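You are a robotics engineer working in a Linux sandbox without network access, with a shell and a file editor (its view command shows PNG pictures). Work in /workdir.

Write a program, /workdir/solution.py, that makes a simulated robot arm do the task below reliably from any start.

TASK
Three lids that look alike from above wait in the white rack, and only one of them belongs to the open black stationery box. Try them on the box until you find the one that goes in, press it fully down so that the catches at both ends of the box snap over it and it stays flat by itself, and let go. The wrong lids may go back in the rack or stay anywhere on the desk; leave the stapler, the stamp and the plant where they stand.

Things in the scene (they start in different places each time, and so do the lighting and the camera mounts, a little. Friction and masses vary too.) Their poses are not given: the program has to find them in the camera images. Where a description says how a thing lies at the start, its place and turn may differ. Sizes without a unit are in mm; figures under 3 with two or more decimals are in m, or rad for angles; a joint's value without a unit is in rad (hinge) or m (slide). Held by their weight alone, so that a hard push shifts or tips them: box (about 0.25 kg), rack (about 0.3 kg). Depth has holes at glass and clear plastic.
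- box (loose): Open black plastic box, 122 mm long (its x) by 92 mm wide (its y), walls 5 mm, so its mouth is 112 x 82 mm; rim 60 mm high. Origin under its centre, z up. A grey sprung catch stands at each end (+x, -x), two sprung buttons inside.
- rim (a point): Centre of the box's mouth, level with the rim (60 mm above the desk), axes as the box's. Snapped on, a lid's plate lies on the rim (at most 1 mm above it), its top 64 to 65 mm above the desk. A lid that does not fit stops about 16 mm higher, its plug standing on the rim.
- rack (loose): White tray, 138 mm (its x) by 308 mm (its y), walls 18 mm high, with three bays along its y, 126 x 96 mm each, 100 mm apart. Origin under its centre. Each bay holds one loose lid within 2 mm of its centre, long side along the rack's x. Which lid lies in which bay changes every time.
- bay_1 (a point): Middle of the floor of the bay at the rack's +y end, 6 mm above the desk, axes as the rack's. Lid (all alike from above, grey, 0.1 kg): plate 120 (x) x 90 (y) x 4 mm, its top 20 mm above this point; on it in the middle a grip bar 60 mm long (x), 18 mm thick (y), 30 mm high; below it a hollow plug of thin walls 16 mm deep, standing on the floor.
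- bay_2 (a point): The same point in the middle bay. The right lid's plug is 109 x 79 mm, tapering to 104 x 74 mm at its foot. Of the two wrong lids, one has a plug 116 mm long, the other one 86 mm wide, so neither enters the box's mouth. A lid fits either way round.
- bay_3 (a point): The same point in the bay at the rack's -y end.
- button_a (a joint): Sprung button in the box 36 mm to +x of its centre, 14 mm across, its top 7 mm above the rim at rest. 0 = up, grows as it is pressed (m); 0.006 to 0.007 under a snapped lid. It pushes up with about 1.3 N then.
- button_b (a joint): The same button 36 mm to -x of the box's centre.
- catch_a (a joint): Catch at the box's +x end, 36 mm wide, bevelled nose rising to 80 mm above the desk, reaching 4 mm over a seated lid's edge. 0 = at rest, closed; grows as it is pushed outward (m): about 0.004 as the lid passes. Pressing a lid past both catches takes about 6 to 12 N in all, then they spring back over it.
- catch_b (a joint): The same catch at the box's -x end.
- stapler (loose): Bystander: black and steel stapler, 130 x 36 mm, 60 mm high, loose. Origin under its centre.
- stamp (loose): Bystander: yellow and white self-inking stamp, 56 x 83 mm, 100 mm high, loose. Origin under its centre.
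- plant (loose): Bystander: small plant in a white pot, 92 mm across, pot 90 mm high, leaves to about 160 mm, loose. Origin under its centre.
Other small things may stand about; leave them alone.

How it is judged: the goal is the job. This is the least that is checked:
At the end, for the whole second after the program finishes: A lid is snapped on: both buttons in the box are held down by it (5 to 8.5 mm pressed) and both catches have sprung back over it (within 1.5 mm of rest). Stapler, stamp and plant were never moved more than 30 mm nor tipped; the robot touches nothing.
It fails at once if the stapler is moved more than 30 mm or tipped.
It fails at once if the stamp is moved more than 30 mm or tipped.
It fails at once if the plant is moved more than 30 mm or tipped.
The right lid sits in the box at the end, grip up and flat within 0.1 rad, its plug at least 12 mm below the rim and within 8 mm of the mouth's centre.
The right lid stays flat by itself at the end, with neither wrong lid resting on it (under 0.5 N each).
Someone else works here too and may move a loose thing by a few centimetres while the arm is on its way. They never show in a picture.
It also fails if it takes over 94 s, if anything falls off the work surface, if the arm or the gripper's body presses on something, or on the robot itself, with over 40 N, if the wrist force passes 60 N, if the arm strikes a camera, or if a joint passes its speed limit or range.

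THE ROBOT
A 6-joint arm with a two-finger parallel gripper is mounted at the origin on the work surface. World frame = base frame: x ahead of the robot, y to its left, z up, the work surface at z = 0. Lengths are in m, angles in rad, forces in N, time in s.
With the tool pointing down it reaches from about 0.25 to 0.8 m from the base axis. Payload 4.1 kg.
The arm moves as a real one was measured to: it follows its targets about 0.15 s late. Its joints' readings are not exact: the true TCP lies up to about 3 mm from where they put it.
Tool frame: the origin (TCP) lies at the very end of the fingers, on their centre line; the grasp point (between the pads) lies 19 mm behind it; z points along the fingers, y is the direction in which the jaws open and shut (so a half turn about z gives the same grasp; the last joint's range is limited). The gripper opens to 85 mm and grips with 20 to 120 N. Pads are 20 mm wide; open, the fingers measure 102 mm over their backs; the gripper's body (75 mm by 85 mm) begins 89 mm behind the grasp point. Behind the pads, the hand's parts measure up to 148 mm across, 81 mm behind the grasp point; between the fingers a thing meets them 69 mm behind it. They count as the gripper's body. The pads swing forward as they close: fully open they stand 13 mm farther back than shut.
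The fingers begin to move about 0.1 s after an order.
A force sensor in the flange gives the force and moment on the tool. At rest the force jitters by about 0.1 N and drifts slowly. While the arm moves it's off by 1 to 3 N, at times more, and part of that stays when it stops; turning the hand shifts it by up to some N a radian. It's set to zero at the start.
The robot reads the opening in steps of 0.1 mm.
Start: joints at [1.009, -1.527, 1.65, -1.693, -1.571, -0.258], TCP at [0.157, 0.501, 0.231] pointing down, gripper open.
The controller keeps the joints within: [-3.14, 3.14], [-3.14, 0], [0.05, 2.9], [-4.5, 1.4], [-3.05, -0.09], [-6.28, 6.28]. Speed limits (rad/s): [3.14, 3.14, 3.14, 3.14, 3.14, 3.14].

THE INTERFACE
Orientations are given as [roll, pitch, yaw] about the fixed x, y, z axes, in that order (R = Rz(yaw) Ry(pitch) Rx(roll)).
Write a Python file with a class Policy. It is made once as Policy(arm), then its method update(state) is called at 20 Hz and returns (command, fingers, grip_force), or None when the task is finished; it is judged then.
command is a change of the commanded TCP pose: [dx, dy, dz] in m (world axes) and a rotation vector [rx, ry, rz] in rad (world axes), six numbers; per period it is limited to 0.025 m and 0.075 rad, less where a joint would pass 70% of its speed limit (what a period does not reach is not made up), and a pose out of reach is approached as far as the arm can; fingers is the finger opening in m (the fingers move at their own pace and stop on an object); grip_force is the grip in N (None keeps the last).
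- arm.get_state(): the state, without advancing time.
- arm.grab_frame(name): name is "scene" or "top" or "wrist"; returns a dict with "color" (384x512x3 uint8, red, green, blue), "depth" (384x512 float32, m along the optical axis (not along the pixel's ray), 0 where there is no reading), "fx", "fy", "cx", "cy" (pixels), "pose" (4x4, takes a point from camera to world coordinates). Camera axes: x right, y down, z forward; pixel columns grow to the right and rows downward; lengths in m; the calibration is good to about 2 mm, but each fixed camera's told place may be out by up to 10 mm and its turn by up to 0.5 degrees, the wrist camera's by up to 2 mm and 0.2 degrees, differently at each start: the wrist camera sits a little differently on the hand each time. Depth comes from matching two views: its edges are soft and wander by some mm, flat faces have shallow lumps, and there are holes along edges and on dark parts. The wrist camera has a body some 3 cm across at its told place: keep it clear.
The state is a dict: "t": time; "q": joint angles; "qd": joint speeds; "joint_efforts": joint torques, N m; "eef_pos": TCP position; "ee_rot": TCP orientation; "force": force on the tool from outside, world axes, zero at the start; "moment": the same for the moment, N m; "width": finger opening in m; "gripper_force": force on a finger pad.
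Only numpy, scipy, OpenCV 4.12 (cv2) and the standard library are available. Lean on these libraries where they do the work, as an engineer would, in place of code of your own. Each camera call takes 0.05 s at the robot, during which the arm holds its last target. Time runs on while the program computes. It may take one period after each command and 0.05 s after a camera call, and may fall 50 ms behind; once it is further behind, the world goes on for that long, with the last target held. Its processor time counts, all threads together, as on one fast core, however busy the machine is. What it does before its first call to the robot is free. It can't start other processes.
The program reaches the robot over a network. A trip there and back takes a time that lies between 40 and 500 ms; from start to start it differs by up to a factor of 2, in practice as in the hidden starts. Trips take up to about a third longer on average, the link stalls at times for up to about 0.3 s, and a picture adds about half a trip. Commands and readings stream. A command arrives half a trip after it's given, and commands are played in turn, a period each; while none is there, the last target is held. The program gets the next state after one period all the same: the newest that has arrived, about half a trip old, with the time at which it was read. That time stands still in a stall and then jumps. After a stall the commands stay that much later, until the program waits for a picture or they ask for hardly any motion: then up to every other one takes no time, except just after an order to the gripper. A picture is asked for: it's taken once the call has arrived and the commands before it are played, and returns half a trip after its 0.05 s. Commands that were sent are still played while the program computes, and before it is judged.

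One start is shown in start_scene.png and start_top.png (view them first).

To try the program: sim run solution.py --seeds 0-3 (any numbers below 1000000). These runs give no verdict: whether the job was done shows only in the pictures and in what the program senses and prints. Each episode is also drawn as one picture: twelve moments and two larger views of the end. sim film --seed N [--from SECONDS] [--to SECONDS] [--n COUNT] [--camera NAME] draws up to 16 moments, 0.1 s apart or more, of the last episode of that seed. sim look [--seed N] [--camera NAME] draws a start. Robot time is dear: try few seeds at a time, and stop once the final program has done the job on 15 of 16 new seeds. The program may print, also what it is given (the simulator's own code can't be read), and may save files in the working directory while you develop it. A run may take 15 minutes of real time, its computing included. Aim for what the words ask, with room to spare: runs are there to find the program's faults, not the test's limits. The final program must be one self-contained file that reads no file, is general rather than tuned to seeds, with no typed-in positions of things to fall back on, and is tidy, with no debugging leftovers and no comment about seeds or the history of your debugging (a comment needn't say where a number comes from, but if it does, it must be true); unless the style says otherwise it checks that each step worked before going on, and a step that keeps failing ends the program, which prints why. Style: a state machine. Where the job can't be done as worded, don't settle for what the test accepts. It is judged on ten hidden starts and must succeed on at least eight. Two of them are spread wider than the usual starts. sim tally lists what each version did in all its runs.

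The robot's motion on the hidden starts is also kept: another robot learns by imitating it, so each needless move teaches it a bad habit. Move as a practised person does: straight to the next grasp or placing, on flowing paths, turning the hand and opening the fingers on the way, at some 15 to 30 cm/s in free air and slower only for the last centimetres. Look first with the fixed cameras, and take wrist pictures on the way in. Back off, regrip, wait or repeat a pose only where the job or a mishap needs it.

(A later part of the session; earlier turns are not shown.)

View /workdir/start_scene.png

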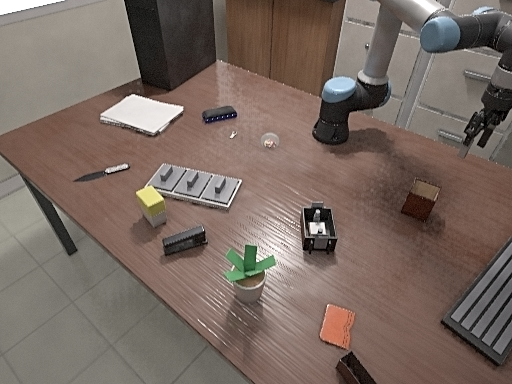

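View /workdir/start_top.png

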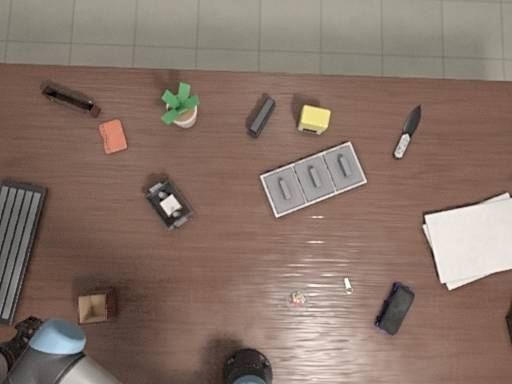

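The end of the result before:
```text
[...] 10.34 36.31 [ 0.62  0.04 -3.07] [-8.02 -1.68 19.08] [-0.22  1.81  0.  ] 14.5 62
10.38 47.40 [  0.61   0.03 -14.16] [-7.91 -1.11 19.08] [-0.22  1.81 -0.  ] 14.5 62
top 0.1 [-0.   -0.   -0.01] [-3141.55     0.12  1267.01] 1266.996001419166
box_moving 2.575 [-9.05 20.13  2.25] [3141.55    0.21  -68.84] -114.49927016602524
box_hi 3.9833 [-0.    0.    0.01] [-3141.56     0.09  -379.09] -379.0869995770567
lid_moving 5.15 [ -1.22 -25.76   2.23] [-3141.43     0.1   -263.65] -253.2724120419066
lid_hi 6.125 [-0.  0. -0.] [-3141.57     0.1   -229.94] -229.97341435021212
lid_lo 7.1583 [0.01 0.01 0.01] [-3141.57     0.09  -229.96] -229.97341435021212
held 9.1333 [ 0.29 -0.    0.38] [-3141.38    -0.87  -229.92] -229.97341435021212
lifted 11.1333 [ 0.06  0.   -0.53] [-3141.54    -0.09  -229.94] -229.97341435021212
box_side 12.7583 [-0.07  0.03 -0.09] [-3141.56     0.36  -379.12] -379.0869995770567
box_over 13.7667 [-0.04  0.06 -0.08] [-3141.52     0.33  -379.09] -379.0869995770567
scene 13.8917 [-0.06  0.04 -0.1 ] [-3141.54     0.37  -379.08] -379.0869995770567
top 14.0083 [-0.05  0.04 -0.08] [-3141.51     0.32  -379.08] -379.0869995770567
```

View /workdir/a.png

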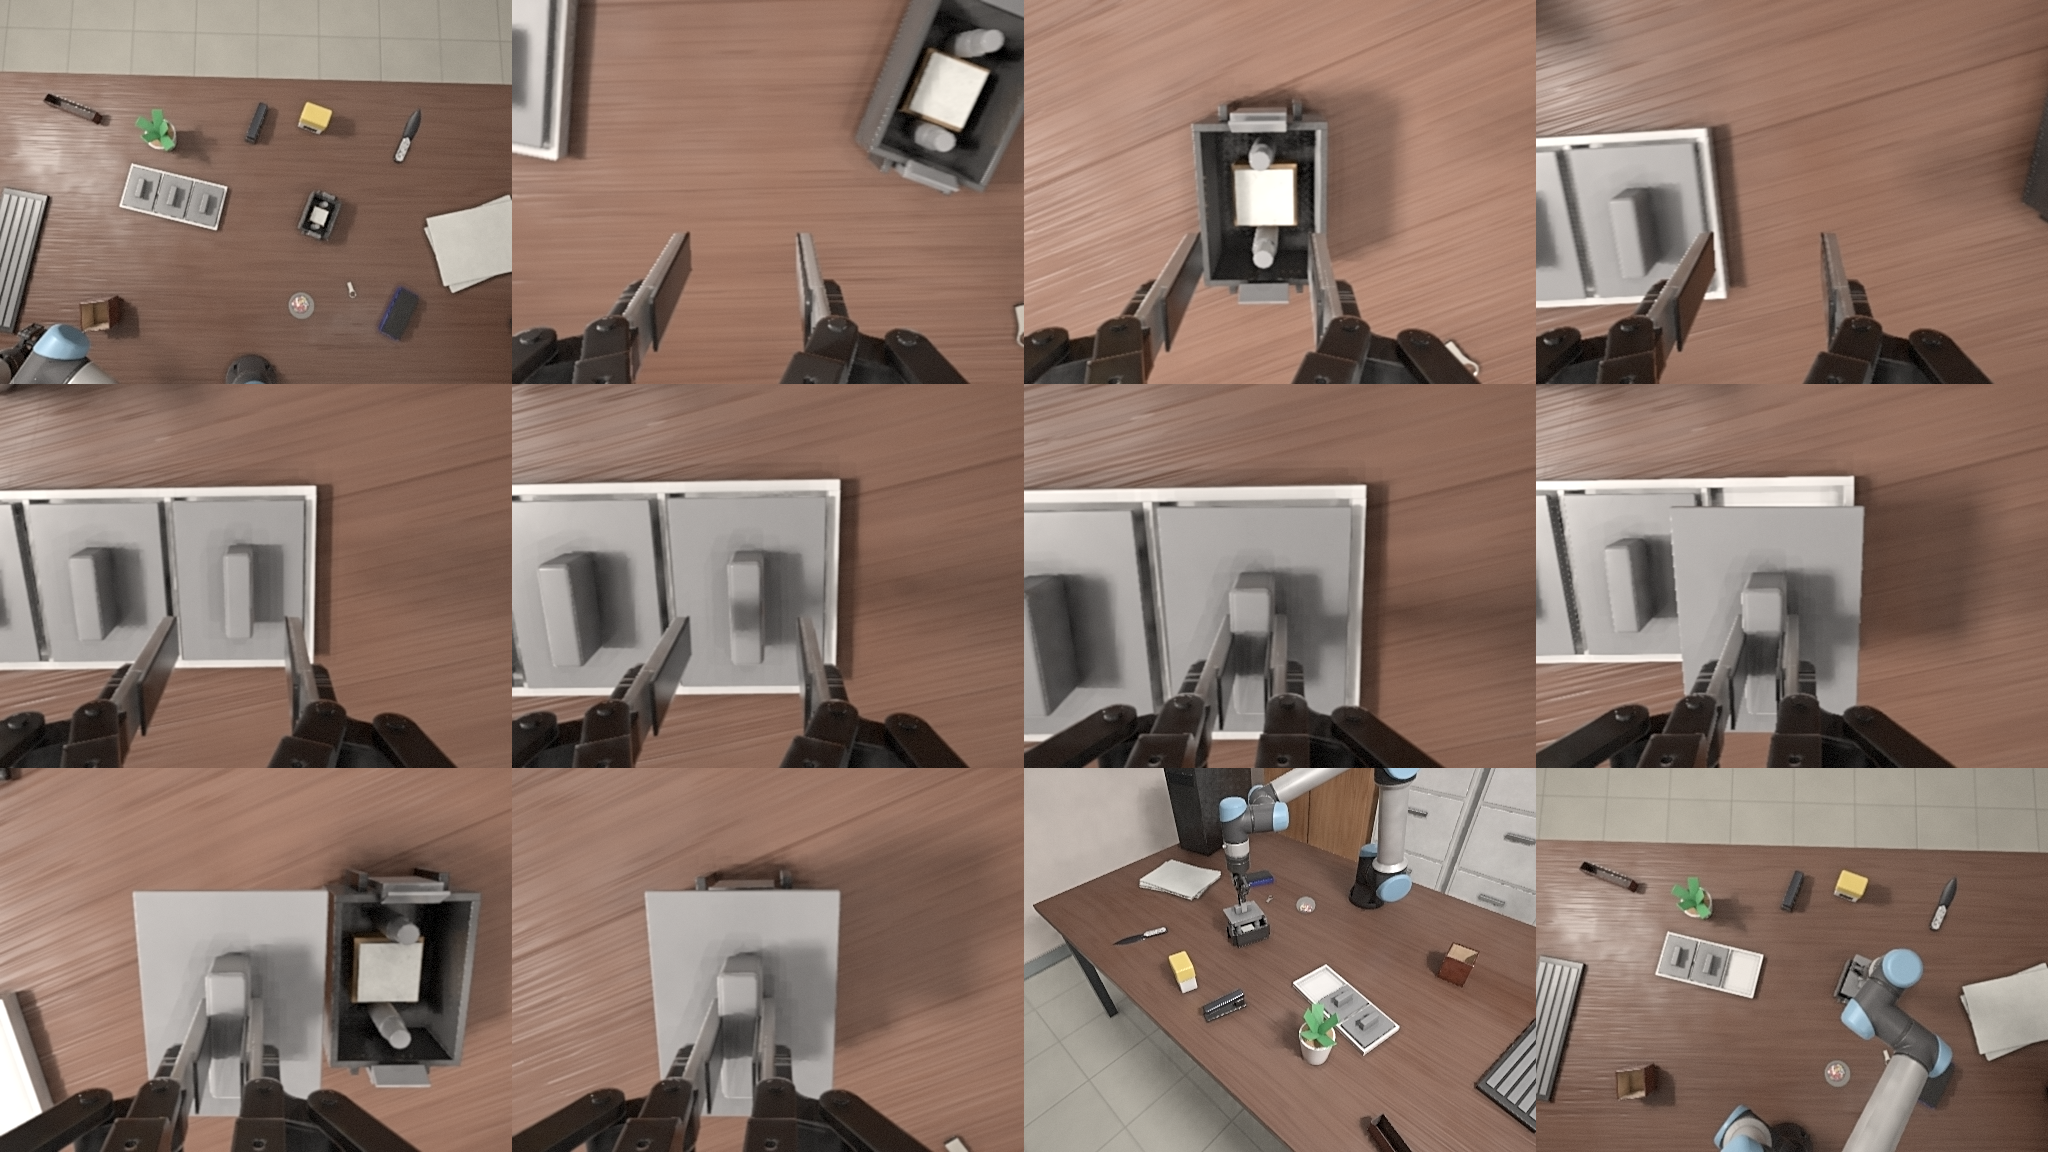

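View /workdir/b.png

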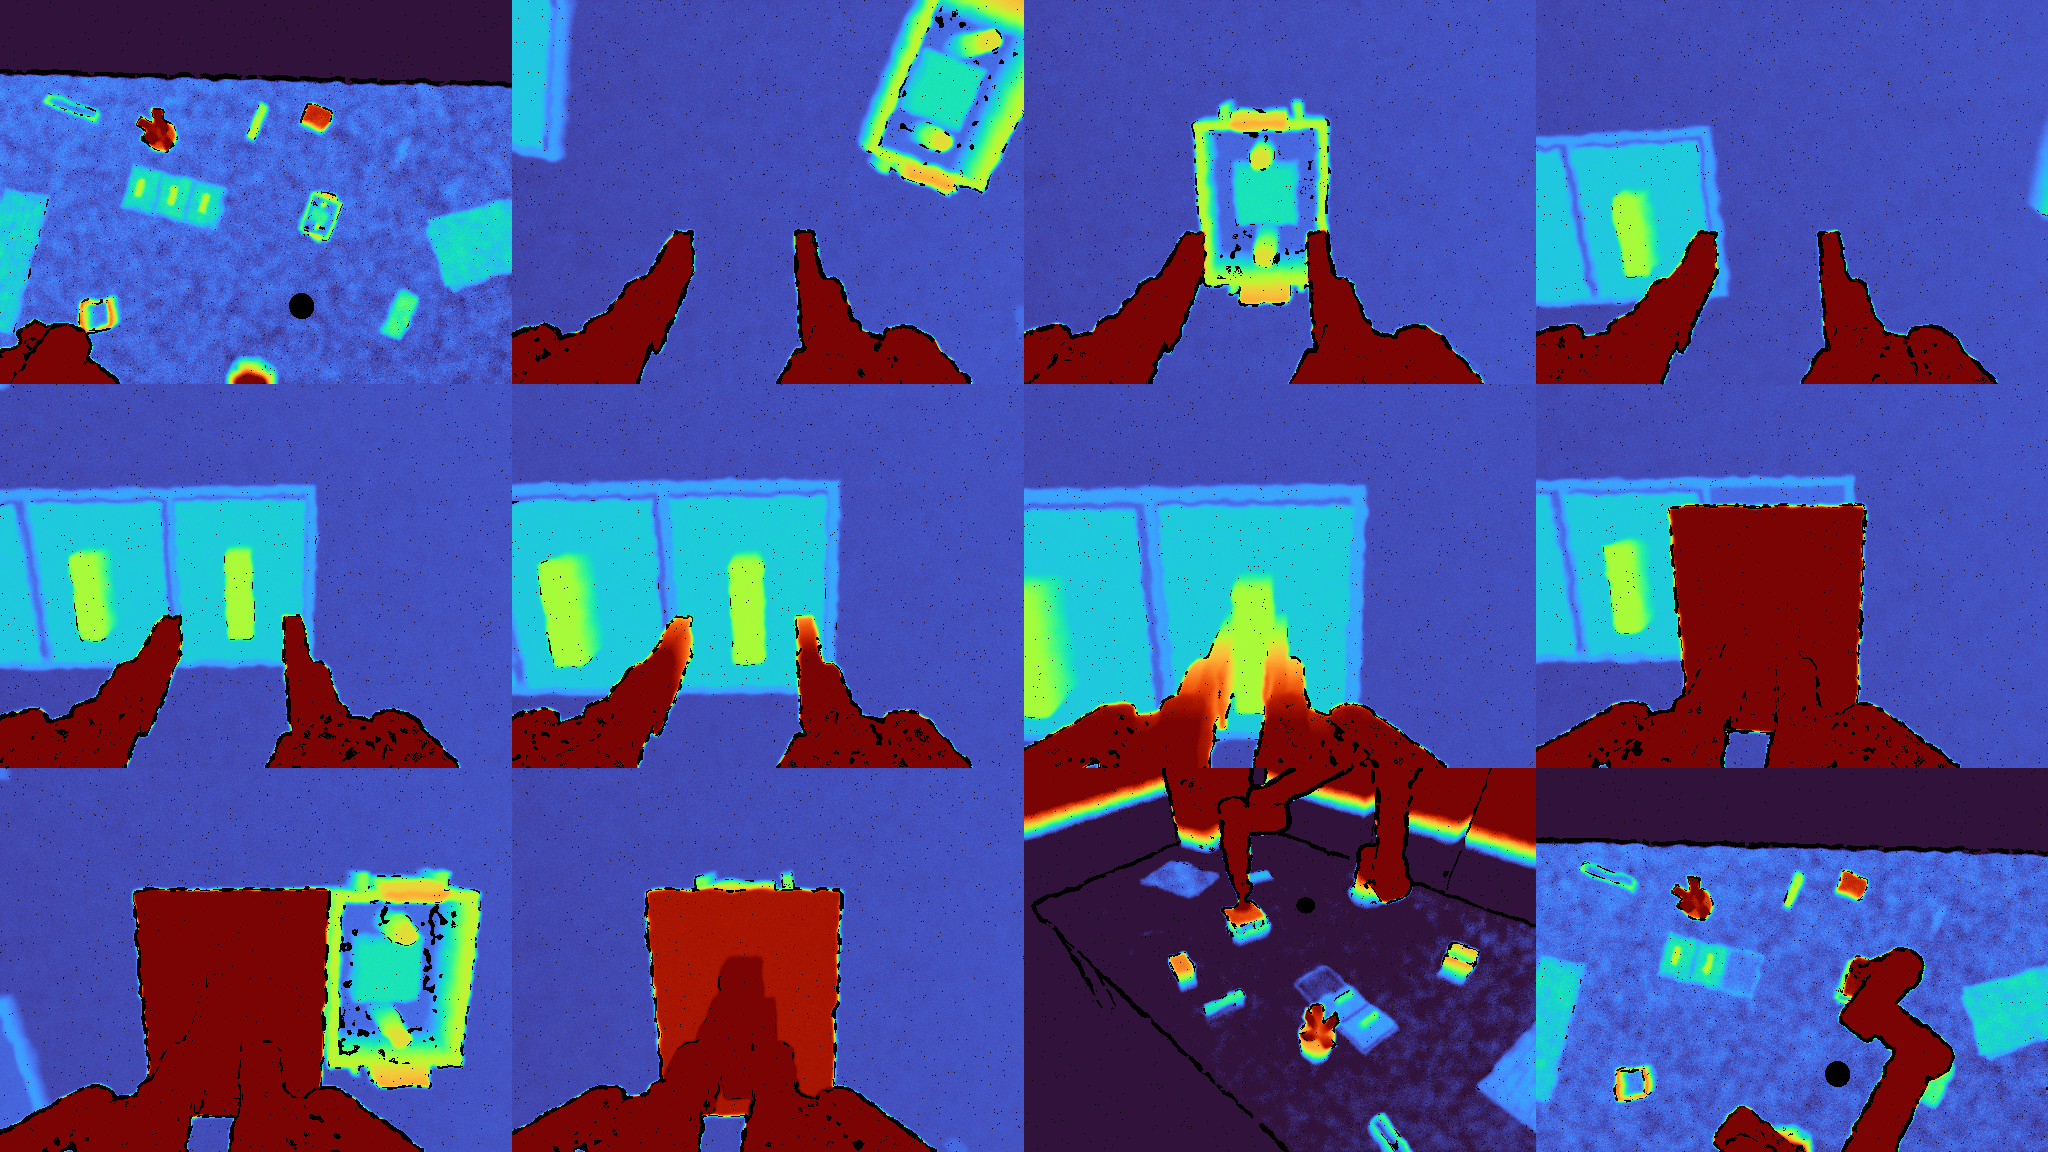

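```bash
cd /workdir; cat > per.py <<'E'
"""Find the lid that fits the stationery box by trying them in turn, and snap it on.

Poses on the desk are (x, y, yaw); poses of the downward-pointing hand are (x, y, z, yaw).
"""
import cv2
import numpy as np
from scipy.optimize import least_squares
from scipy.spatial.transform import Rotation

cv2.setNumThreads(1)

# ------------------------------------------------------------------ geometry

RIM_Z = 0.060
CATCH_Z = 0.080
RACK_WALL_Z = 0.018
PLATE_IN_RACK_Z = 0.026     # top of a lid's plate: in the rack,
PLATE_SEATED_Z = 0.064      # lying on the box's rim,
PLATE_BLOCKED_Z = 0.080     # and with its plug standing on the rim
BAR_HEIGHT = 0.030
LID_DEPTH = 0.020           # from the top of the plate to the foot of the plug
BAY_Y = (0.1, 0.0, -0.1)

# A shape is a list of upright blocks: (x, y, half length, half width, top).
LID = [(0, 0, 0.060, 0.045, PLATE_IN_RACK_Z), (0, 0, 0.030, 0.009, PLATE_IN_RACK_Z + BAR_HEIGHT)]
BOX = [block for s in (1, -1) for block in (
    (s * 0.0585, 0, 0.0025, 0.046, RIM_Z),      # end wall
    (0, s * 0.0435, 0.061, 0.0025, RIM_Z),      # side wall
    (s * 0.036, 0, 0.006, 0.006, 0.067),        # button
    (s * 0.063, 0, 0.005, 0.018, CATCH_Z))]     # catch
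TRAY = [(0, 0, 0.069, 0.154, 0.006)] + [block for s in (1, -1) for block in (
    (s * 0.066, 0, 0.003, 0.154, RACK_WALL_Z),
    (0, s * 0.151, 0.069, 0.003, RACK_WALL_Z))]


def rack_shape(empty_bay=None):
    return TRAY + [(0, y, *block[2:]) for bay, y in enumerate(BAY_Y) if bay != empty_bay for block in LID]


def turn(yaw):
    return np.array([[np.cos(yaw), -np.sin(yaw)], [np.sin(yaw), np.cos(yaw)]])


def to_local(pose, xy):
    return (xy - pose[:2]) @ turn(pose[2])


def bay_pose(rack, bay):
    return np.r_[rack[:2] + turn(rack[2]) @ (0, BAY_Y[bay]), rack[2]]


def facing_out(pose):
    """Of a symmetric thing's two poses, the one whose x points away from the robot."""
    bearing = np.arctan2(pose[1], pose[0])
    return np.r_[pose[:2], bearing + (pose[2] - bearing + np.pi / 2) % np.pi - np.pi / 2]


def surface_distance(shape, pose, points):
    """Signed distance from each point to the shape standing at the pose."""
    blocks = np.array(shape).T[:, :, None]
    x, y = to_local(pose, points[:, :2]).T
    out = np.stack([abs(x - blocks[0]) - blocks[2], abs(y - blocks[1]) - blocks[3], points[:, 2] - blocks[4]])
    return (np.sqrt((np.maximum(out, 0) ** 2).sum(0)) + np.minimum(out.max(0), 0)).min(0)


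# ---------------------------------------------------------------- perception

CELL = 0.004                # grid of the height maps
HIDDEN_COST = 0.6           # mismatch of a wholly hidden shape; 0 is a perfect match, 1 is bare desk


def cloud(frame, step):
    """World points of every step-th pixel that has a depth reading."""
    depth = frame["depth"][::step, ::step]
    v, u = np.nonzero(depth)
    z = depth[v, u]
    rays = np.c_[(u * step - frame["cx"]) / frame["fx"] * z, (v * step - frame["cy"]) / frame["fy"] * z, z]
    pose = np.asarray(frame["pose"])
    return rays @ pose[:3, :3].T + pose[:3, 3]


def desk_plane(points, band):
    """(a, b, c) of the desk z = a x + b y + c as the camera sees it, within band of z = 0."""
    near = points[abs(points[:, 2]) < band]
    near = near[::len(near) // 3000 + 1]
    if len(near) < 100:
        return np.zeros(3)
    design = np.c_[near[:, :2], np.ones(len(near))]
    plane = np.array([0, 0, np.percentile(near[:, 2], 35)])
    for share in (0.4, 0.25, 0.15):
        on = abs(near[:, 2] - design @ plane) < share * band
        plane = np.linalg.lstsq(design[on], near[on, 2], rcond=None)[0]
    return plane


def levelled(points, plane):
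    return np.c_[points[:, :2], points[:, 2] - points[:, :2] @ plane[:2] - plane[2]]


def search(shape, points, centre, reach, yaws):
    """Slide the shape's height map over that of the points; return the best pose and its mismatch."""
    blocks = np.array(shape)
    extent = (abs(blocks[:, :2]) + blocks[:, 2:4]).max(0) + 0.012
    radius = int(np.hypot(*extent) / CELL) + 1
    y, x = np.mgrid[-radius:radius + 1, -radius:radius + 1] * CELL
    model = np.max([top * ((abs(x - bx) < hx + CELL / 2) & (abs(y - by) < hy + CELL / 2))
                    for bx, by, hx, hy, top in shape], axis=0)
    model = cv2.GaussianBlur(model, (0, 0), 0.7)
    window = (abs(x) < extent[0]) & (abs(y) < extent[1])
    # Correlated with (h^2, h, seen), these layers sum (h - model)^2 over the cells that were seen.
    template = np.dstack([window, -2 * model, (1 - HIDDEN_COST) * model ** 2]) / (model ** 2).sum()

    slack = np.ceil(np.broadcast_to(reach, 2) / CELL).astype(int)
    size = 2 * (slack + radius) + 1
    cells = np.rint((points[:, :2] - centre) / CELL).astype(int) + slack + radius
    inside = ((cells >= 0) & (cells < size)).all(1)
    height = np.full(size[0] * size[1], -1.0)
    np.maximum.at(height, cells[inside] @ (1, size[0]), np.clip(points[inside, 2], 0, 0.1))
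    height = height.reshape(size[1], size[0])
    scene = (np.dstack([height ** 2, height, np.ones_like(height)]) * (height >= 0)[..., None]).astype(np.float32)

    found = []
    for yaw in yaws:
        spin = cv2.getRotationMatrix2D((radius, radius), -np.degrees(yaw), 1)
        turned = cv2.warpAffine(template.astype(np.float32), spin, model.shape)
        cost, _, where, _ = cv2.minMaxLoc(cv2.matchTemplate(scene, turned, cv2.TM_CCORR))
        found.append((np.r_[centre + (where - slack) * CELL, yaw], cost + HIDDEN_COST))
    return min(found, key=lambda match: match[1])


def refine(shape, pose, points, lowest):
    """Fit the shape, starting at the pose, to the points near it and above the height lowest."""
    points = points[points[:, 2] > lowest]
    points = points[::len(points) // 6000 + 1]
    points = points[abs(surface_distance(shape, pose, points)) < 0.007]
    if len(points) < 100:
        return None
    points = points[::len(points) // 2500 + 1]
    return least_squares(lambda p: surface_distance(shape, p, points), pose, x_scale=(1, 1, 15),
                         loss="soft_l1", f_scale=0.0015, ftol=1e-4, max_nfev=12).x
E
cat > t1.py <<'E'
from per import *
import pickle,glob,time
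np.set_printoptions(precision=4,suppress=True,linewidth=200)
def top(f):
    t=time.process_time()
    P=cloud(f,1); P=levelled(P,desk_plane(P,.03))
    r=[search(s,P,np.array([.52,0]),(.3,.55),np.arange(0,np.pi,np.pi/24)) for s in (BOX,rack_shape())]
    t=time.process_time()-t
    # runner-up
    r2=[search(s,P[np.linalg.norm(P[:,:2]-q[0][:2],axis=1)>.15],np.array([.52,0]),(.3,.55),np.arange(0,np.pi,np.pi/24))[1] for s,q in zip((BOX,rack_shape()),r)]
    print([(facing_out(p),round(c,2)) for p,c in r],np.round(r2,2),"%.2fs"%t); return [facing_out(p) for p,c in r]
def draw(f,shape,pose,z0):
    im=cv2.resize(f["color"][...,::-1],None,fx=2,fy=2,interpolation=cv2.INTER_CUBIC)
    for x,y,a,b,t in shape:
        q=np.array([[x+a,y+b],[x-a,y+b],[x-a,y-b],[x+a,y-b]])@turn(pose[2]).T+pose[:2]
        c=(np.c_[q,np.full(4,t+z0)]-f["pose"][:3,3])@f["pose"][:3,:3]
        uv=(np.c_[c[:,0]/c[:,2]*f["fx"]+f["cx"],c[:,1]/c[:,2]*f["fy"]+f["cy"]]+.5)*2-.5
        cv2.polylines(im,[np.int32(uv*16)],True,(0,255,0),1,cv2.LINE_AA,4)
    return im
if __name__=="__main__":
  for p in sorted(glob.glob("data/s_*")):
    d=pickle.load(open(p,"rb")); top(d["top"]); top(d["scene"])
  ims=[]
  for p in sorted(glob.glob("data/e_*")):
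    L,F=pickle.load(open(p,"rb")); b,r=top(F[0])
    bay=min(range(3),key=lambda i:np.linalg.norm(bay_pose(r,i)[:2]-b[:2]))
    for f in F[1:-2]:
      for sh,g,lo in ([(BOX,b,.04)] if "box" in f["tag"] else [(rack_shape(bay if f["tag"]=="lifted" else None),r,.01)]):
        t=time.process_time()
        P=cloud(f,2); pl=desk_plane(P,.01); P=levelled(P,pl); P=P[P[:,2]<min(.09,f["c"][2]-.015)]
        q,c=search(sh,P,g[:2],.06,g[2]+np.arange(-.3,.31,.06)); q2=refine(sh,q,P,lo)
        print("  ",f["tag"],q,round(c,2),q2,pl,"%.1f"%(1e3*(pl@[*g[:2],1])),"%.3fs"%(time.process_time()-t))
        if "lid" in f["tag"]: print("        lid",refine(LID,bay_pose(q2,bay),P,.022))
        if f["tag"] in("box_hi","box_side"): ims.append(draw(f,sh,q2,pl@[*g[:2],1])[100:700])
  cv2.imwrite("a.png",np.vstack([np.hstack(ims[i:i+2]) for i in (0,2,4)]))
E
OMP_NUM_THREADS=1 python3 t1.py
```

View /workdir/a.png

```text
[(array([ 0.5   , -0.204 , -0.2618]), 0.54), (array([ 0.556 ,  0.252 , -0.2618]), 0.06)] [0.6  0.55] 1.19s
[(array([ 0.26  , -0.544 , -1.0472]), 0.65), (array([ 0.544 ,  0.26  , -0.2618]), 0.18)] [0.59 0.58] 1.00s
[(array([0.48  , 0.276 , 0.5236]), 0.52), (array([ 0.592 , -0.1   ,  0.2618]), 0.07)] [0.6  0.54] 1.03s
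[(array([ 0.676 , -0.292 , -1.1781]), 0.63), (array([ 0.604 , -0.108 ,  0.2618]), 0.24)] [0.58 0.57] 1.01s
[(array([0.504 , 0.208 , 0.2618]), 0.51), (array([ 0.604 , -0.216 ,  0.1309]), 0.06)] [0.6  0.54] 0.98s
[(array([ 0.712, -0.308,  0.   ]), 0.62), (array([ 0.612 , -0.208 ,  0.1309]), 0.26)] [0.56 0.57] 1.03s
[(array([ 0.564 , -0.296 , -0.3927]), 0.55), (array([0.584 , 0.172 , 0.1309]), 0.07)] [0.6  0.56] 0.98s
[(array([ 0.264 , -0.54  , -1.0472]), 0.63), (array([0.576 , 0.176 , 0.1309]), 0.18)] [0.59 0.56] 0.97s
[(array([0.476, 0.156, 0.   ]), 0.46), (array([ 0.64 , -0.216,  0.   ]), 0.07)] [0.6  0.55] 1.09s
[(array([ 0.22  , -0.492 , -2.0944]), 0.63), (array([ 0.648, -0.212,  0.   ]), 0.26)] [0.6  0.56] 0.91s
[(array([ 0.576, -0.168,  0.   ]), 0.52), (array([0.42  , 0.216 , 0.1309]), 0.06)] [0.6  0.55] 0.98s
[(array([ 0.272 , -0.552 , -1.1781]), 0.63), (array([0.424 , 0.22  , 0.1309]), 0.2)] [0.57 0.57] 1.01s
[(array([ 0.44  , -0.152 , -0.2618]), 0.56), (array([ 0.556 ,  0.28  , -0.2618]), 0.07)] [0.6  0.55] 1.18s
[(array([ 0.22  , -0.496 , -2.3562]), 0.64), (array([ 0.568 ,  0.288 , -0.2618]), 0.13)] [0.6  0.55] 1.07s
[(array([0.44, 0.28, 0.  ]), 0.51), (array([ 0.584 , -0.12  ,  0.3927]), 0.05)] [0.6  0.54] 1.03s
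[(array([0.436, 0.284, 0.   ]), 0.62), (array([ 0.58  , -0.108 ,  0.3927]), 0.22)] [0.6  0.57] 1.16s
[(array([ 0.5   , -0.204 , -0.3927]), 0.57), (array([ 0.556 ,  0.252 , -0.2618]), 0.06)] [0.6  0.53] 1.19s
   box_moving [ 0.536  -0.264  -0.4527] 0.73 [ 0.5328 -0.2647 -0.5683] [-0.0014 -0.0063  0.0009] 1.5 0.091s
   box_hi [ 0.492  -0.2    -0.3927] 0.76 [ 0.4934 -0.2007 -0.3644] [-0.0025 -0.0056  0.0009] 0.8 0.095s
   lid_moving [ 0.54    0.248  -0.1418] 0.4 [ 0.5443  0.2507 -0.2135] [-0.0008 -0.0055  0.0013] -0.5 0.142s
        lid [ 0.5228  0.1528 -0.2216]
   lid_hi [ 0.544   0.248  -0.2018] 0.25 [ 0.5448  0.2509 -0.2107] [ 0.0001 -0.0055  0.0016] 0.2 0.174s
        lid [ 0.5238  0.1527 -0.2096]
   lid_lo [ 0.544   0.252  -0.2018] 0.29 [ 0.5449  0.2512 -0.2158] [ 0.0002 -0.0057  0.0013] 0.0 0.128s
        lid [ 0.5239  0.1531 -0.2197]
   held [ 0.548   0.24   -0.2018] 0.56 [ 0.5459  0.2449 -0.2053] [ 0.0001 -0.0052  0.0012] -0.0 0.136s
   lifted [ 0.536   0.248  -0.4418] 0.47 [ 0.5445  0.2508 -0.2253] [ 0.0001 -0.0057  0.0015] 0.1 0.140s
   box_side [ 0.496  -0.2    -0.3327] 0.97 [ 0.4938 -0.2006 -0.3641] [-0.0017 -0.006   0.0011] 1.4 0.081s
   box_over [ 0.496  -0.216  -0.3927] 0.64 [ 0.4984 -0.2161 -0.309 ] [-0.0024 -0.0058  0.0007] 0.7 0.078s
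[(array([ 0.564 , -0.296 , -0.3927]), 0.53), (array([0.584 , 0.172 , 0.1309]), 0.07)] [0.6  0.56] 1.16s
   box_moving [ 0.624  -0.32   -0.4527] 0.66 [ 0.6243 -0.3199 -0.4241] [-0.0022 -0.0017  0.0018] 1.1 0.074s
   box_hi [ 0.56   -0.292  -0.3927] 0.71 [ 0.5602 -0.2928 -0.382 ] [-0.0017 -0.0014  0.0019] 1.4 0.080s
   lid_moving [0.568  0.168  0.1909] 0.4 [0.574  0.1733 0.1148] [-0.0007 -0.0017  0.0015] 0.8 0.149s
        lid [0.5848 0.0735 0.1026]
   lid_hi [0.576  0.172  0.1309] 0.25 [0.5757 0.1741 0.1019] [-0.0004 -0.0019  0.0016] 1.1 0.135s
        lid [0.5862 0.0735 0.1135]
   lid_lo [0.58   0.172  0.0709] 0.28 [0.5758 0.1736 0.1073] [-0.0005 -0.0016  0.0016] 1.0 0.147s
        lid [0.5866 0.0734 0.104 ]
   held [0.584  0.164  0.0709] 0.56 [0.5783 0.1679 0.0868] [-0.0009 -0.0015  0.0017] 0.9 0.135s
   lifted [0.576  0.172  0.1309] 0.43 [0.5759 0.1741 0.1004] [-0.0005 -0.0018  0.0016] 1.0 0.109s
   box_side [ 0.56   -0.292  -0.3927] 0.97 [ 0.5609 -0.2926 -0.3767] [-0.0008 -0.0015  0.0016] 1.5 0.077s
   box_over [ 0.532  -0.272  -0.3927] 0.62 None [-0.0014 -0.0012  0.0018] 1.3 0.054s
[(array([0.48  , 0.276 , 0.6545]), 0.56), (array([ 0.592 , -0.1   ,  0.2618]), 0.06)] [0.6  0.54] 1.19s
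   box_moving [0.488  0.264  0.5945] 0.79 [0.4882 0.2637 0.599 ] [ 0.0016 -0.0041  0.0017] 1.4 0.081s
   box_hi [0.488  0.264  0.5945] 0.75 [0.4881 0.2633 0.6046] [ 0.0008 -0.0042  0.0019] 1.1 0.077s
   lid_moving [ 0.592  -0.108   0.1418] 0.34 [ 0.598  -0.1101  0.2012] [-0.0006 -0.0042  0.0016] 1.7 0.130s
        lid [ 0.5773 -0.0115  0.1923]
   lid_hi [ 0.6    -0.108   0.2018] 0.21 [ 0.5984 -0.1107  0.207 ] [-0.0015 -0.0044  0.0019] 1.5 0.128s
        lid [ 0.577  -0.0113  0.2011]
   lid_lo [ 0.6    -0.108   0.2018] 0.25 [ 0.5986 -0.1104  0.2069] [-0.0012 -0.0044  0.0017] 1.4 0.125s
        lid [ 0.5771 -0.0107  0.1918]
   held [ 0.596  -0.096   0.1418] 0.56 [ 0.5987 -0.1106  0.2004] [-0.0017 -0.0044  0.0019] 1.3 0.153s
   lifted [ 0.596  -0.104   0.2018] 0.39 [ 0.5983 -0.1098  0.2029] [-0.0011 -0.004   0.0016] 1.4 0.130s
   box_side [0.42   0.336  0.9545] 0.85 [0.4267 0.3346 0.8768] [ 0.0001 -0.0047  0.0019] 0.7 0.082s
   box_over [0.428  0.264  0.5945] 0.64 None [ 0.0012 -0.0039  0.0015] 1.0 0.059s
```

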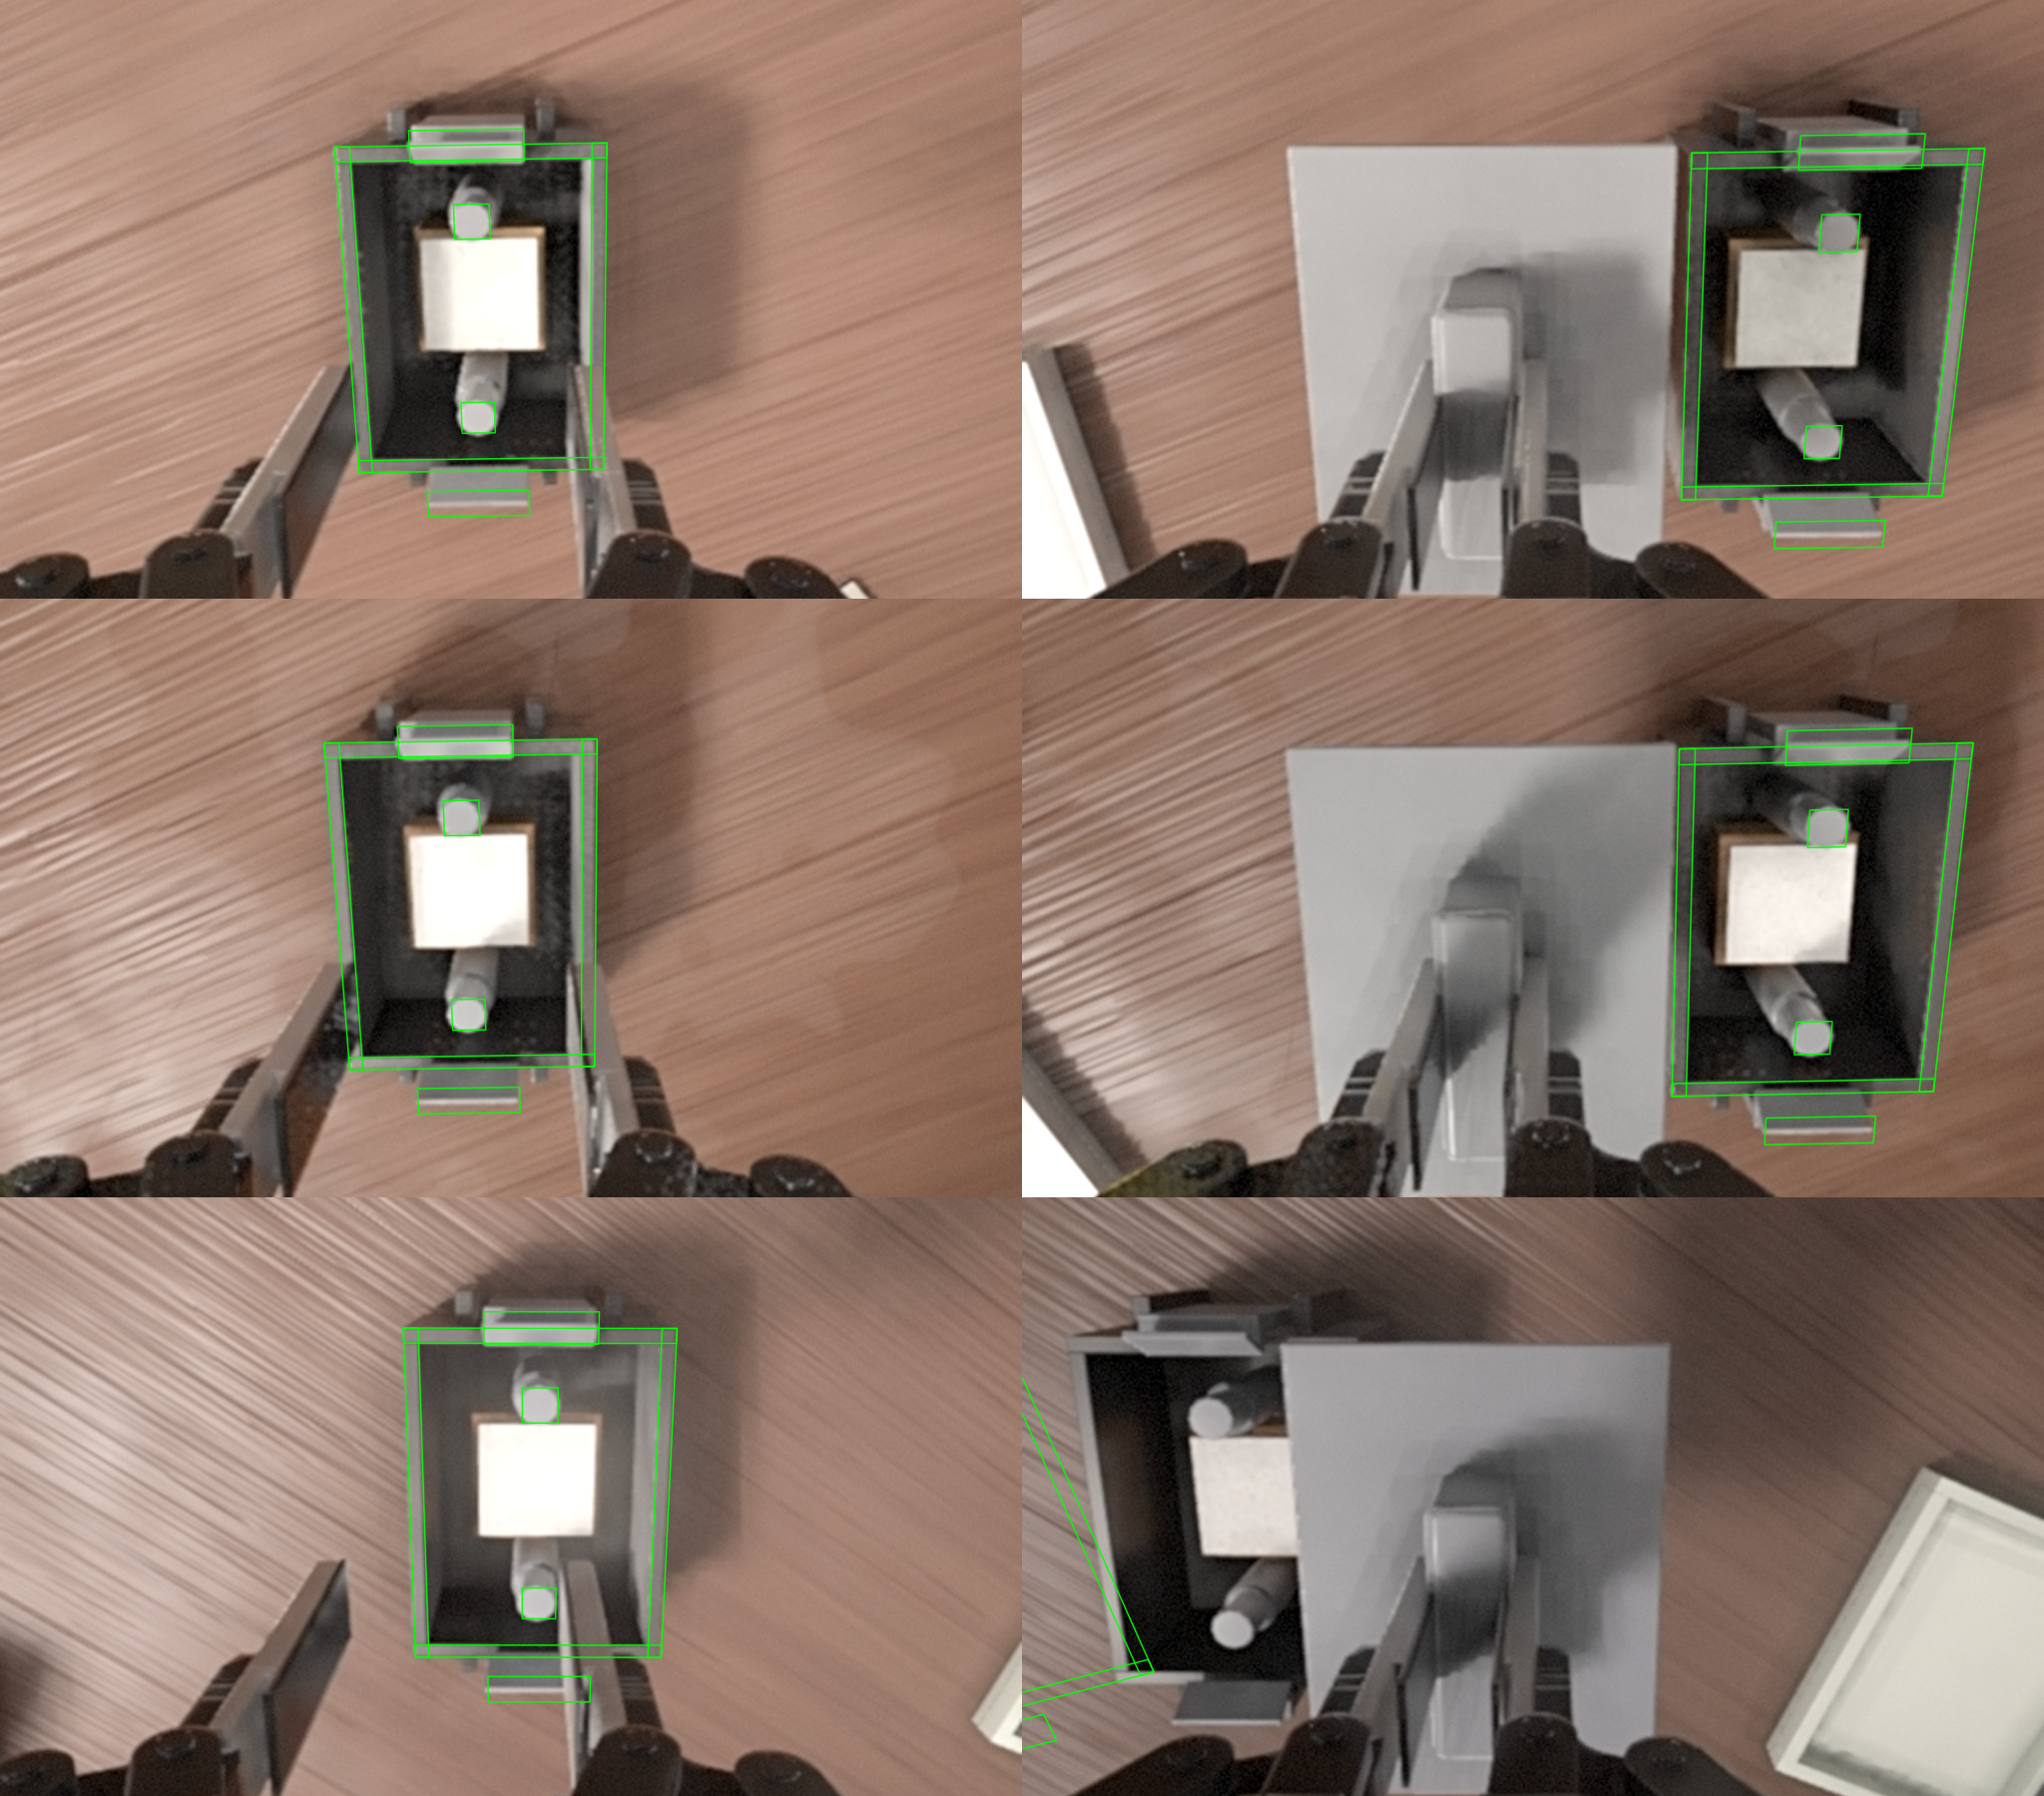

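```bash
cd /workdir; python3 - <<'E'
s=open("per.py").read()
a=s.index("def search("); b=s.index("def refine(")
s=s[:a]+'''def search(shape, points, centre, reach, yaws):
    """Correlate the shape's height map with that of the points; return the best pose and its score.

    The score is near 1 for a sharp, full view of the shape and near 0 for bare desk.
    """
    blocks = np.array(shape)
    extent = (abs(blocks[:, :2]) + blocks[:, 2:4]).max(0) + 0.02
    radius = int(np.hypot(*extent) / CELL) + 1
    y, x = np.mgrid[-radius:radius + 1, -radius:radius + 1] * CELL
    model = np.max([top * ((abs(x - bx) < hx + CELL / 2) & (abs(y - by) < hy + CELL / 2))
                    for bx, by, hx, hy, top in shape], axis=0)
    model = cv2.GaussianBlur(model, (0, 0), 1.0)
    window = (abs(x) < extent[0]) & (abs(y) < extent[1])
    neutral = model[window].mean()
    template = ((model - neutral) * window).astype(np.float32)
    template /= (template ** 2).sum()

    slack = np.ceil(np.broadcast_to(reach, 2) / CELL).astype(int)
    size = 2 * (slack + radius) + 1
    cells = np.rint((points[:, :2] - centre) / CELL).astype(int) + slack + radius
    inside = ((cells >= 0) & (cells < size)).all(1)
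    height = np.full(size[0] * size[1], -1.0)
    np.maximum.at(height, cells[inside] @ (1, size[0]), np.maximum(points[inside, 2], 0))
    height = height.reshape(size[1], size[0])
    taller = cv2.dilate(np.uint8(height > blocks[:, 4].max() + 0.012), np.ones((3, 3), np.uint8))
    scene = np.where((height < 0) | (taller > 0), 0, height - neutral).astype(np.float32)

    found = []
    for yaw in yaws:
        spin = cv2.getRotationMatrix2D((radius, radius), -np.degrees(yaw), 1)
        scores = cv2.matchTemplate(scene, cv2.warpAffine(template, spin, template.shape), cv2.TM_CCORR)
        _, score, _, where = cv2.minMaxLoc(scores)
        found.append((np.r_[centre + (where - slack) * CELL, yaw], score))
    return max(found, key=lambda match: match[1])


'''+s[b:]
s=s.replace("HIDDEN_COST = 0.6           # mismatch of a wholly hidden shape; 0 is a perfect match, 1 is bare desk\n","")
open("per.py","w").write(s)
E
sed -i 's/np.pi\/24))\[1\] for/np.pi\/24)) for/; s/np.round(r2,2)/[(p[:2],round(c,2)) for p,c in r2]/; s/np.arange(-.3,.31,.06)/np.arange(-.3,.31,.1)/' t1.py; OMP_NUM_THREADS=1 python3 t1.py | sed 's/array//g'
```

```text
[(([ 0.5   , -0.204 , -0.2618]), 0.65), (([ 0.556 ,  0.252 , -0.2618]), 0.91)] [(([0.808, 0.048]), 0.29), (([ 0.536, -0.212]), 0.42)] 0.37s
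[(([ 0.492 , -0.192 , -0.3927]), 0.56), (([ 0.54  ,  0.26  , -0.2618]), 0.7)] [(([0.292, 0.452]), 0.26), (([ 0.448, -0.208]), 0.36)] 0.23s
[(([0.48  , 0.276 , 0.5236]), 0.67), (([ 0.592 , -0.1   ,  0.2618]), 0.89)] [(([0.78 , 0.012]), 0.28), (([0.504, 0.312]), 0.42)] 0.22s
[(([0.492 , 0.264 , 0.6545]), 0.67), (([ 0.604 , -0.108 ,  0.2618]), 0.61)] [(([0.304, 0.452]), 0.28), (([0.436, 0.232]), 0.46)] 0.22s
[(([0.504 , 0.208 , 0.2618]), 0.66), (([ 0.608 , -0.216 ,  0.1309]), 0.93)] [(([ 0.6  , -0.272]), 0.29), (([0.564, 0.236]), 0.41)] 0.27s
[(([0.508 , 0.216 , 0.2618]), 0.65), (([ 0.608 , -0.208 ,  0.1309]), 0.55)] [(([0.3  , 0.456]), 0.31), (([0.452, 0.184]), 0.46)] 0.23s
[(([ 0.564 , -0.296 , -0.3927]), 0.68), (([0.584 , 0.172 , 0.1309]), 0.89)] [(([0.76 , 0.056]), 0.29), (([ 0.508, -0.284]), 0.42)] 0.23s
[(([ 0.556 , -0.288 , -0.3927]), 0.51), (([0.572 , 0.176 , 0.1309]), 0.67)] [(([0.296, 0.452]), 0.33), (([ 0.768, -0.104]), 0.4)] 0.23s
[(([0.476, 0.156, 0.   ]), 0.65), (([ 0.64 , -0.216,  0.   ]), 0.92)] [(([ 0.704, -0.064]), 0.33), (([0.416, 0.168]), 0.4)] 0.24s
[(([0.484 , 0.152 , 0.1309]), 0.71), (([ 0.64 , -0.212,  0.   ]), 0.53)] [(([0.304, 0.448]), 0.29), (([0.432, 0.128]), 0.47)] 0.22s
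[(([ 0.576, -0.168,  0.   ]), 0.67), (([0.42  , 0.216 , 0.1309]), 0.91)] [(([0.756, 0.004]), 0.28), (([ 0.648, -0.116]), 0.45)] 0.25s
[(([ 0.584, -0.168,  0.   ]), 0.64), (([0.424 , 0.216 , 0.1309]), 0.65)] [(([0.292, 0.452]), 0.35), (([ 0.636, -0.132]), 0.4)] 0.21s
[(([ 0.44  , -0.152 , -0.2618]), 0.56), (([ 0.556 ,  0.28  , -0.2618]), 0.89)] [(([ 0.704, -0.088]), 0.28), (([ 0.772, -0.128]), 0.43)] 0.21s
[(([ 0.456 , -0.144 , -0.1309]), 0.58), (([ 0.568 ,  0.288 , -0.2618]), 0.8)] [(([0.304, 0.456]), 0.28), (([ 0.756, -0.136]), 0.4)] 0.19s
[(([0.44, 0.28, 0.  ]), 0.66), (([ 0.584 , -0.12  ,  0.3927]), 0.93)] [(([ 0.788, -0.14 ]), 0.29), (([0.48 , 0.288]), 0.4)] 0.24s
[(([0.436, 0.284, 0.   ]), 0.77), (([ 0.576 , -0.112 ,  0.3927]), 0.58)] [(([0.288, 0.456]), 0.32), (([0.4  , 0.272]), 0.47)] 0.21s
[(([ 0.5   , -0.204 , -0.3927]), 0.67), (([ 0.556 ,  0.252 , -0.2618]), 0.92)] [(([0.804, 0.052]), 0.28), (([ 0.536, -0.228]), 0.44)] 0.26s
   box_moving [ 0.492  -0.2    -0.3927] 0.76 [ 0.4935 -0.2009 -0.3613] [-0.0014 -0.0063  0.0009] 1.5 0.067s
   box_hi [ 0.492  -0.2    -0.3927] 0.9 [ 0.4934 -0.2007 -0.3644] [-0.0025 -0.0056  0.0009] 0.8 0.061s
   lid_moving [ 0.54    0.248  -0.1618] 0.4 [ 0.5437  0.2507 -0.2096] [-0.0008 -0.0055  0.0013] -0.5 0.073s
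        lid [ 0.5228  0.1528 -0.2212]
   lid_hi [ 0.544   0.248  -0.1618] 0.64 [ 0.5448  0.2509 -0.2098] [ 0.0001 -0.0055  0.0016] 0.2 0.077s
        lid [ 0.5238  0.1527 -0.2112]
   lid_lo [ 0.544   0.248  -0.1618] 0.61 [ 0.5448  0.2511 -0.2103] [ 0.0002 -0.0057  0.0013] 0.0 0.074s
        lid [ 0.524   0.1531 -0.2185]
   held [ 0.544   0.236  -0.1618] 0.18 [ 0.5447  0.2522 -0.1996] [ 0.0001 -0.0052  0.0012] -0.0 0.084s
   lifted [ 0.548   0.244  -0.0618] 0.52 [ 0.5448  0.2508 -0.2135] [ 0.0001 -0.0057  0.0015] 0.1 0.091s
   box_side [ 0.492  -0.2    -0.3927] 0.91 [ 0.4938 -0.2006 -0.3667] [-0.0017 -0.006   0.0011] 1.4 0.047s
   box_over [ 0.496  -0.216  -0.3927] 0.26 [ 0.4984 -0.2161 -0.309 ] [-0.0024 -0.0058  0.0007] 0.7 0.050s
[(([ 0.564 , -0.296 , -0.3927]), 0.68), (([0.584 , 0.172 , 0.1309]), 0.88)] [(([0.764, 0.052]), 0.29), (([ 0.804, -0.104]), 0.43)] 0.25s
   box_moving [ 0.56   -0.292  -0.3927] 0.57 [ 0.5605 -0.2923 -0.3769] [-0.0022 -0.0017  0.0018] 1.1 0.055s
   box_hi [ 0.56   -0.292  -0.3927] 0.9 [ 0.5602 -0.2928 -0.382 ] [-0.0017 -0.0014  0.0019] 1.4 0.055s
   lid_moving [0.564  0.168  0.2309] 0.39 [0.574  0.1736 0.1114] [-0.0007 -0.0017  0.0015] 0.8 0.093s
        lid [0.5848 0.0735 0.0987]
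   lid_hi [0.576  0.172  0.1309] 0.64 [0.5757 0.1741 0.1019] [-0.0004 -0.0019  0.0016] 1.1 0.092s
        lid [0.5862 0.0735 0.1135]
   lid_lo [0.576  0.172  0.1309] 0.61 [0.5758 0.1735 0.1049] [-0.0005 -0.0016  0.0016] 1.0 0.077s
        lid [0.5866 0.0734 0.104 ]
   held [0.58   0.16   0.1309] 0.18 [0.577  0.1662 0.103 ] [-0.0009 -0.0015  0.0017] 0.9 0.087s
   lifted [0.58   0.168  0.2309] 0.5 [0.5758 0.1735 0.1016] [-0.0005 -0.0018  0.0016] 1.0 0.088s
   box_side [ 0.56   -0.292  -0.3927] 0.93 [ 0.5609 -0.2926 -0.3767] [-0.0008 -0.0015  0.0016] 1.5 0.054s
   box_over [ 0.56   -0.312  -0.3927] 0.26 [ 0.5637 -0.3091 -0.4188] [-0.0014 -0.0012  0.0018] 1.3 0.055s
[(([0.48  , 0.276 , 0.6545]), 0.65), (([ 0.592 , -0.1   ,  0.2618]), 0.9)] [(([0.764, 0.124]), 0.29), (([0.436, 0.244]), 0.42)] 0.25s
   box_moving [0.488  0.264  0.6545] 0.95 [0.4882 0.2638 0.6003] [ 0.0016 -0.0041  0.0017] 1.4 0.077s
   box_hi [0.488  0.264  0.5545] 0.88 [0.4881 0.2633 0.6036] [ 0.0008 -0.0042  0.0019] 1.1 0.076s
   lid_moving [ 0.584  -0.104   0.0618] 0.46 [ 0.5979 -0.1099  0.2005] [-0.0006 -0.0042  0.0016] 1.7 0.134s
        lid [ 0.5773 -0.0115  0.1916]
   lid_hi [ 0.596  -0.108   0.1618] 0.66 [ 0.5985 -0.1108  0.2072] [-0.0015 -0.0044  0.0019] 1.5 0.107s
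        lid [ 0.577  -0.0114  0.2028]
   lid_lo [ 0.596  -0.108   0.1618] 0.63 [ 0.5987 -0.1103  0.2075] [-0.0012 -0.0044  0.0017] 1.4 0.084s
        lid [ 0.5771 -0.0107  0.1918]
   held [ 0.596  -0.092   0.0618] 0.22 [ 0.5974 -0.1003  0.1572] [-0.0017 -0.0044  0.0019] 1.3 0.083s
   lifted [ 0.6    -0.076   0.0618] 0.56 [ 0.5934 -0.076   0.161 ] [-0.0011 -0.004   0.0016] 1.4 0.094s
   box_side [0.488  0.264  0.5545] 0.72 [0.4874 0.263  0.5983] [ 0.0001 -0.0047  0.0019] 0.7 0.057s
   box_over [0.492  0.264  0.5545] 0.44 [0.4939 0.2677 0.5949] [ 0.0012 -0.0039  0.0015] 1.0 0.066s
```

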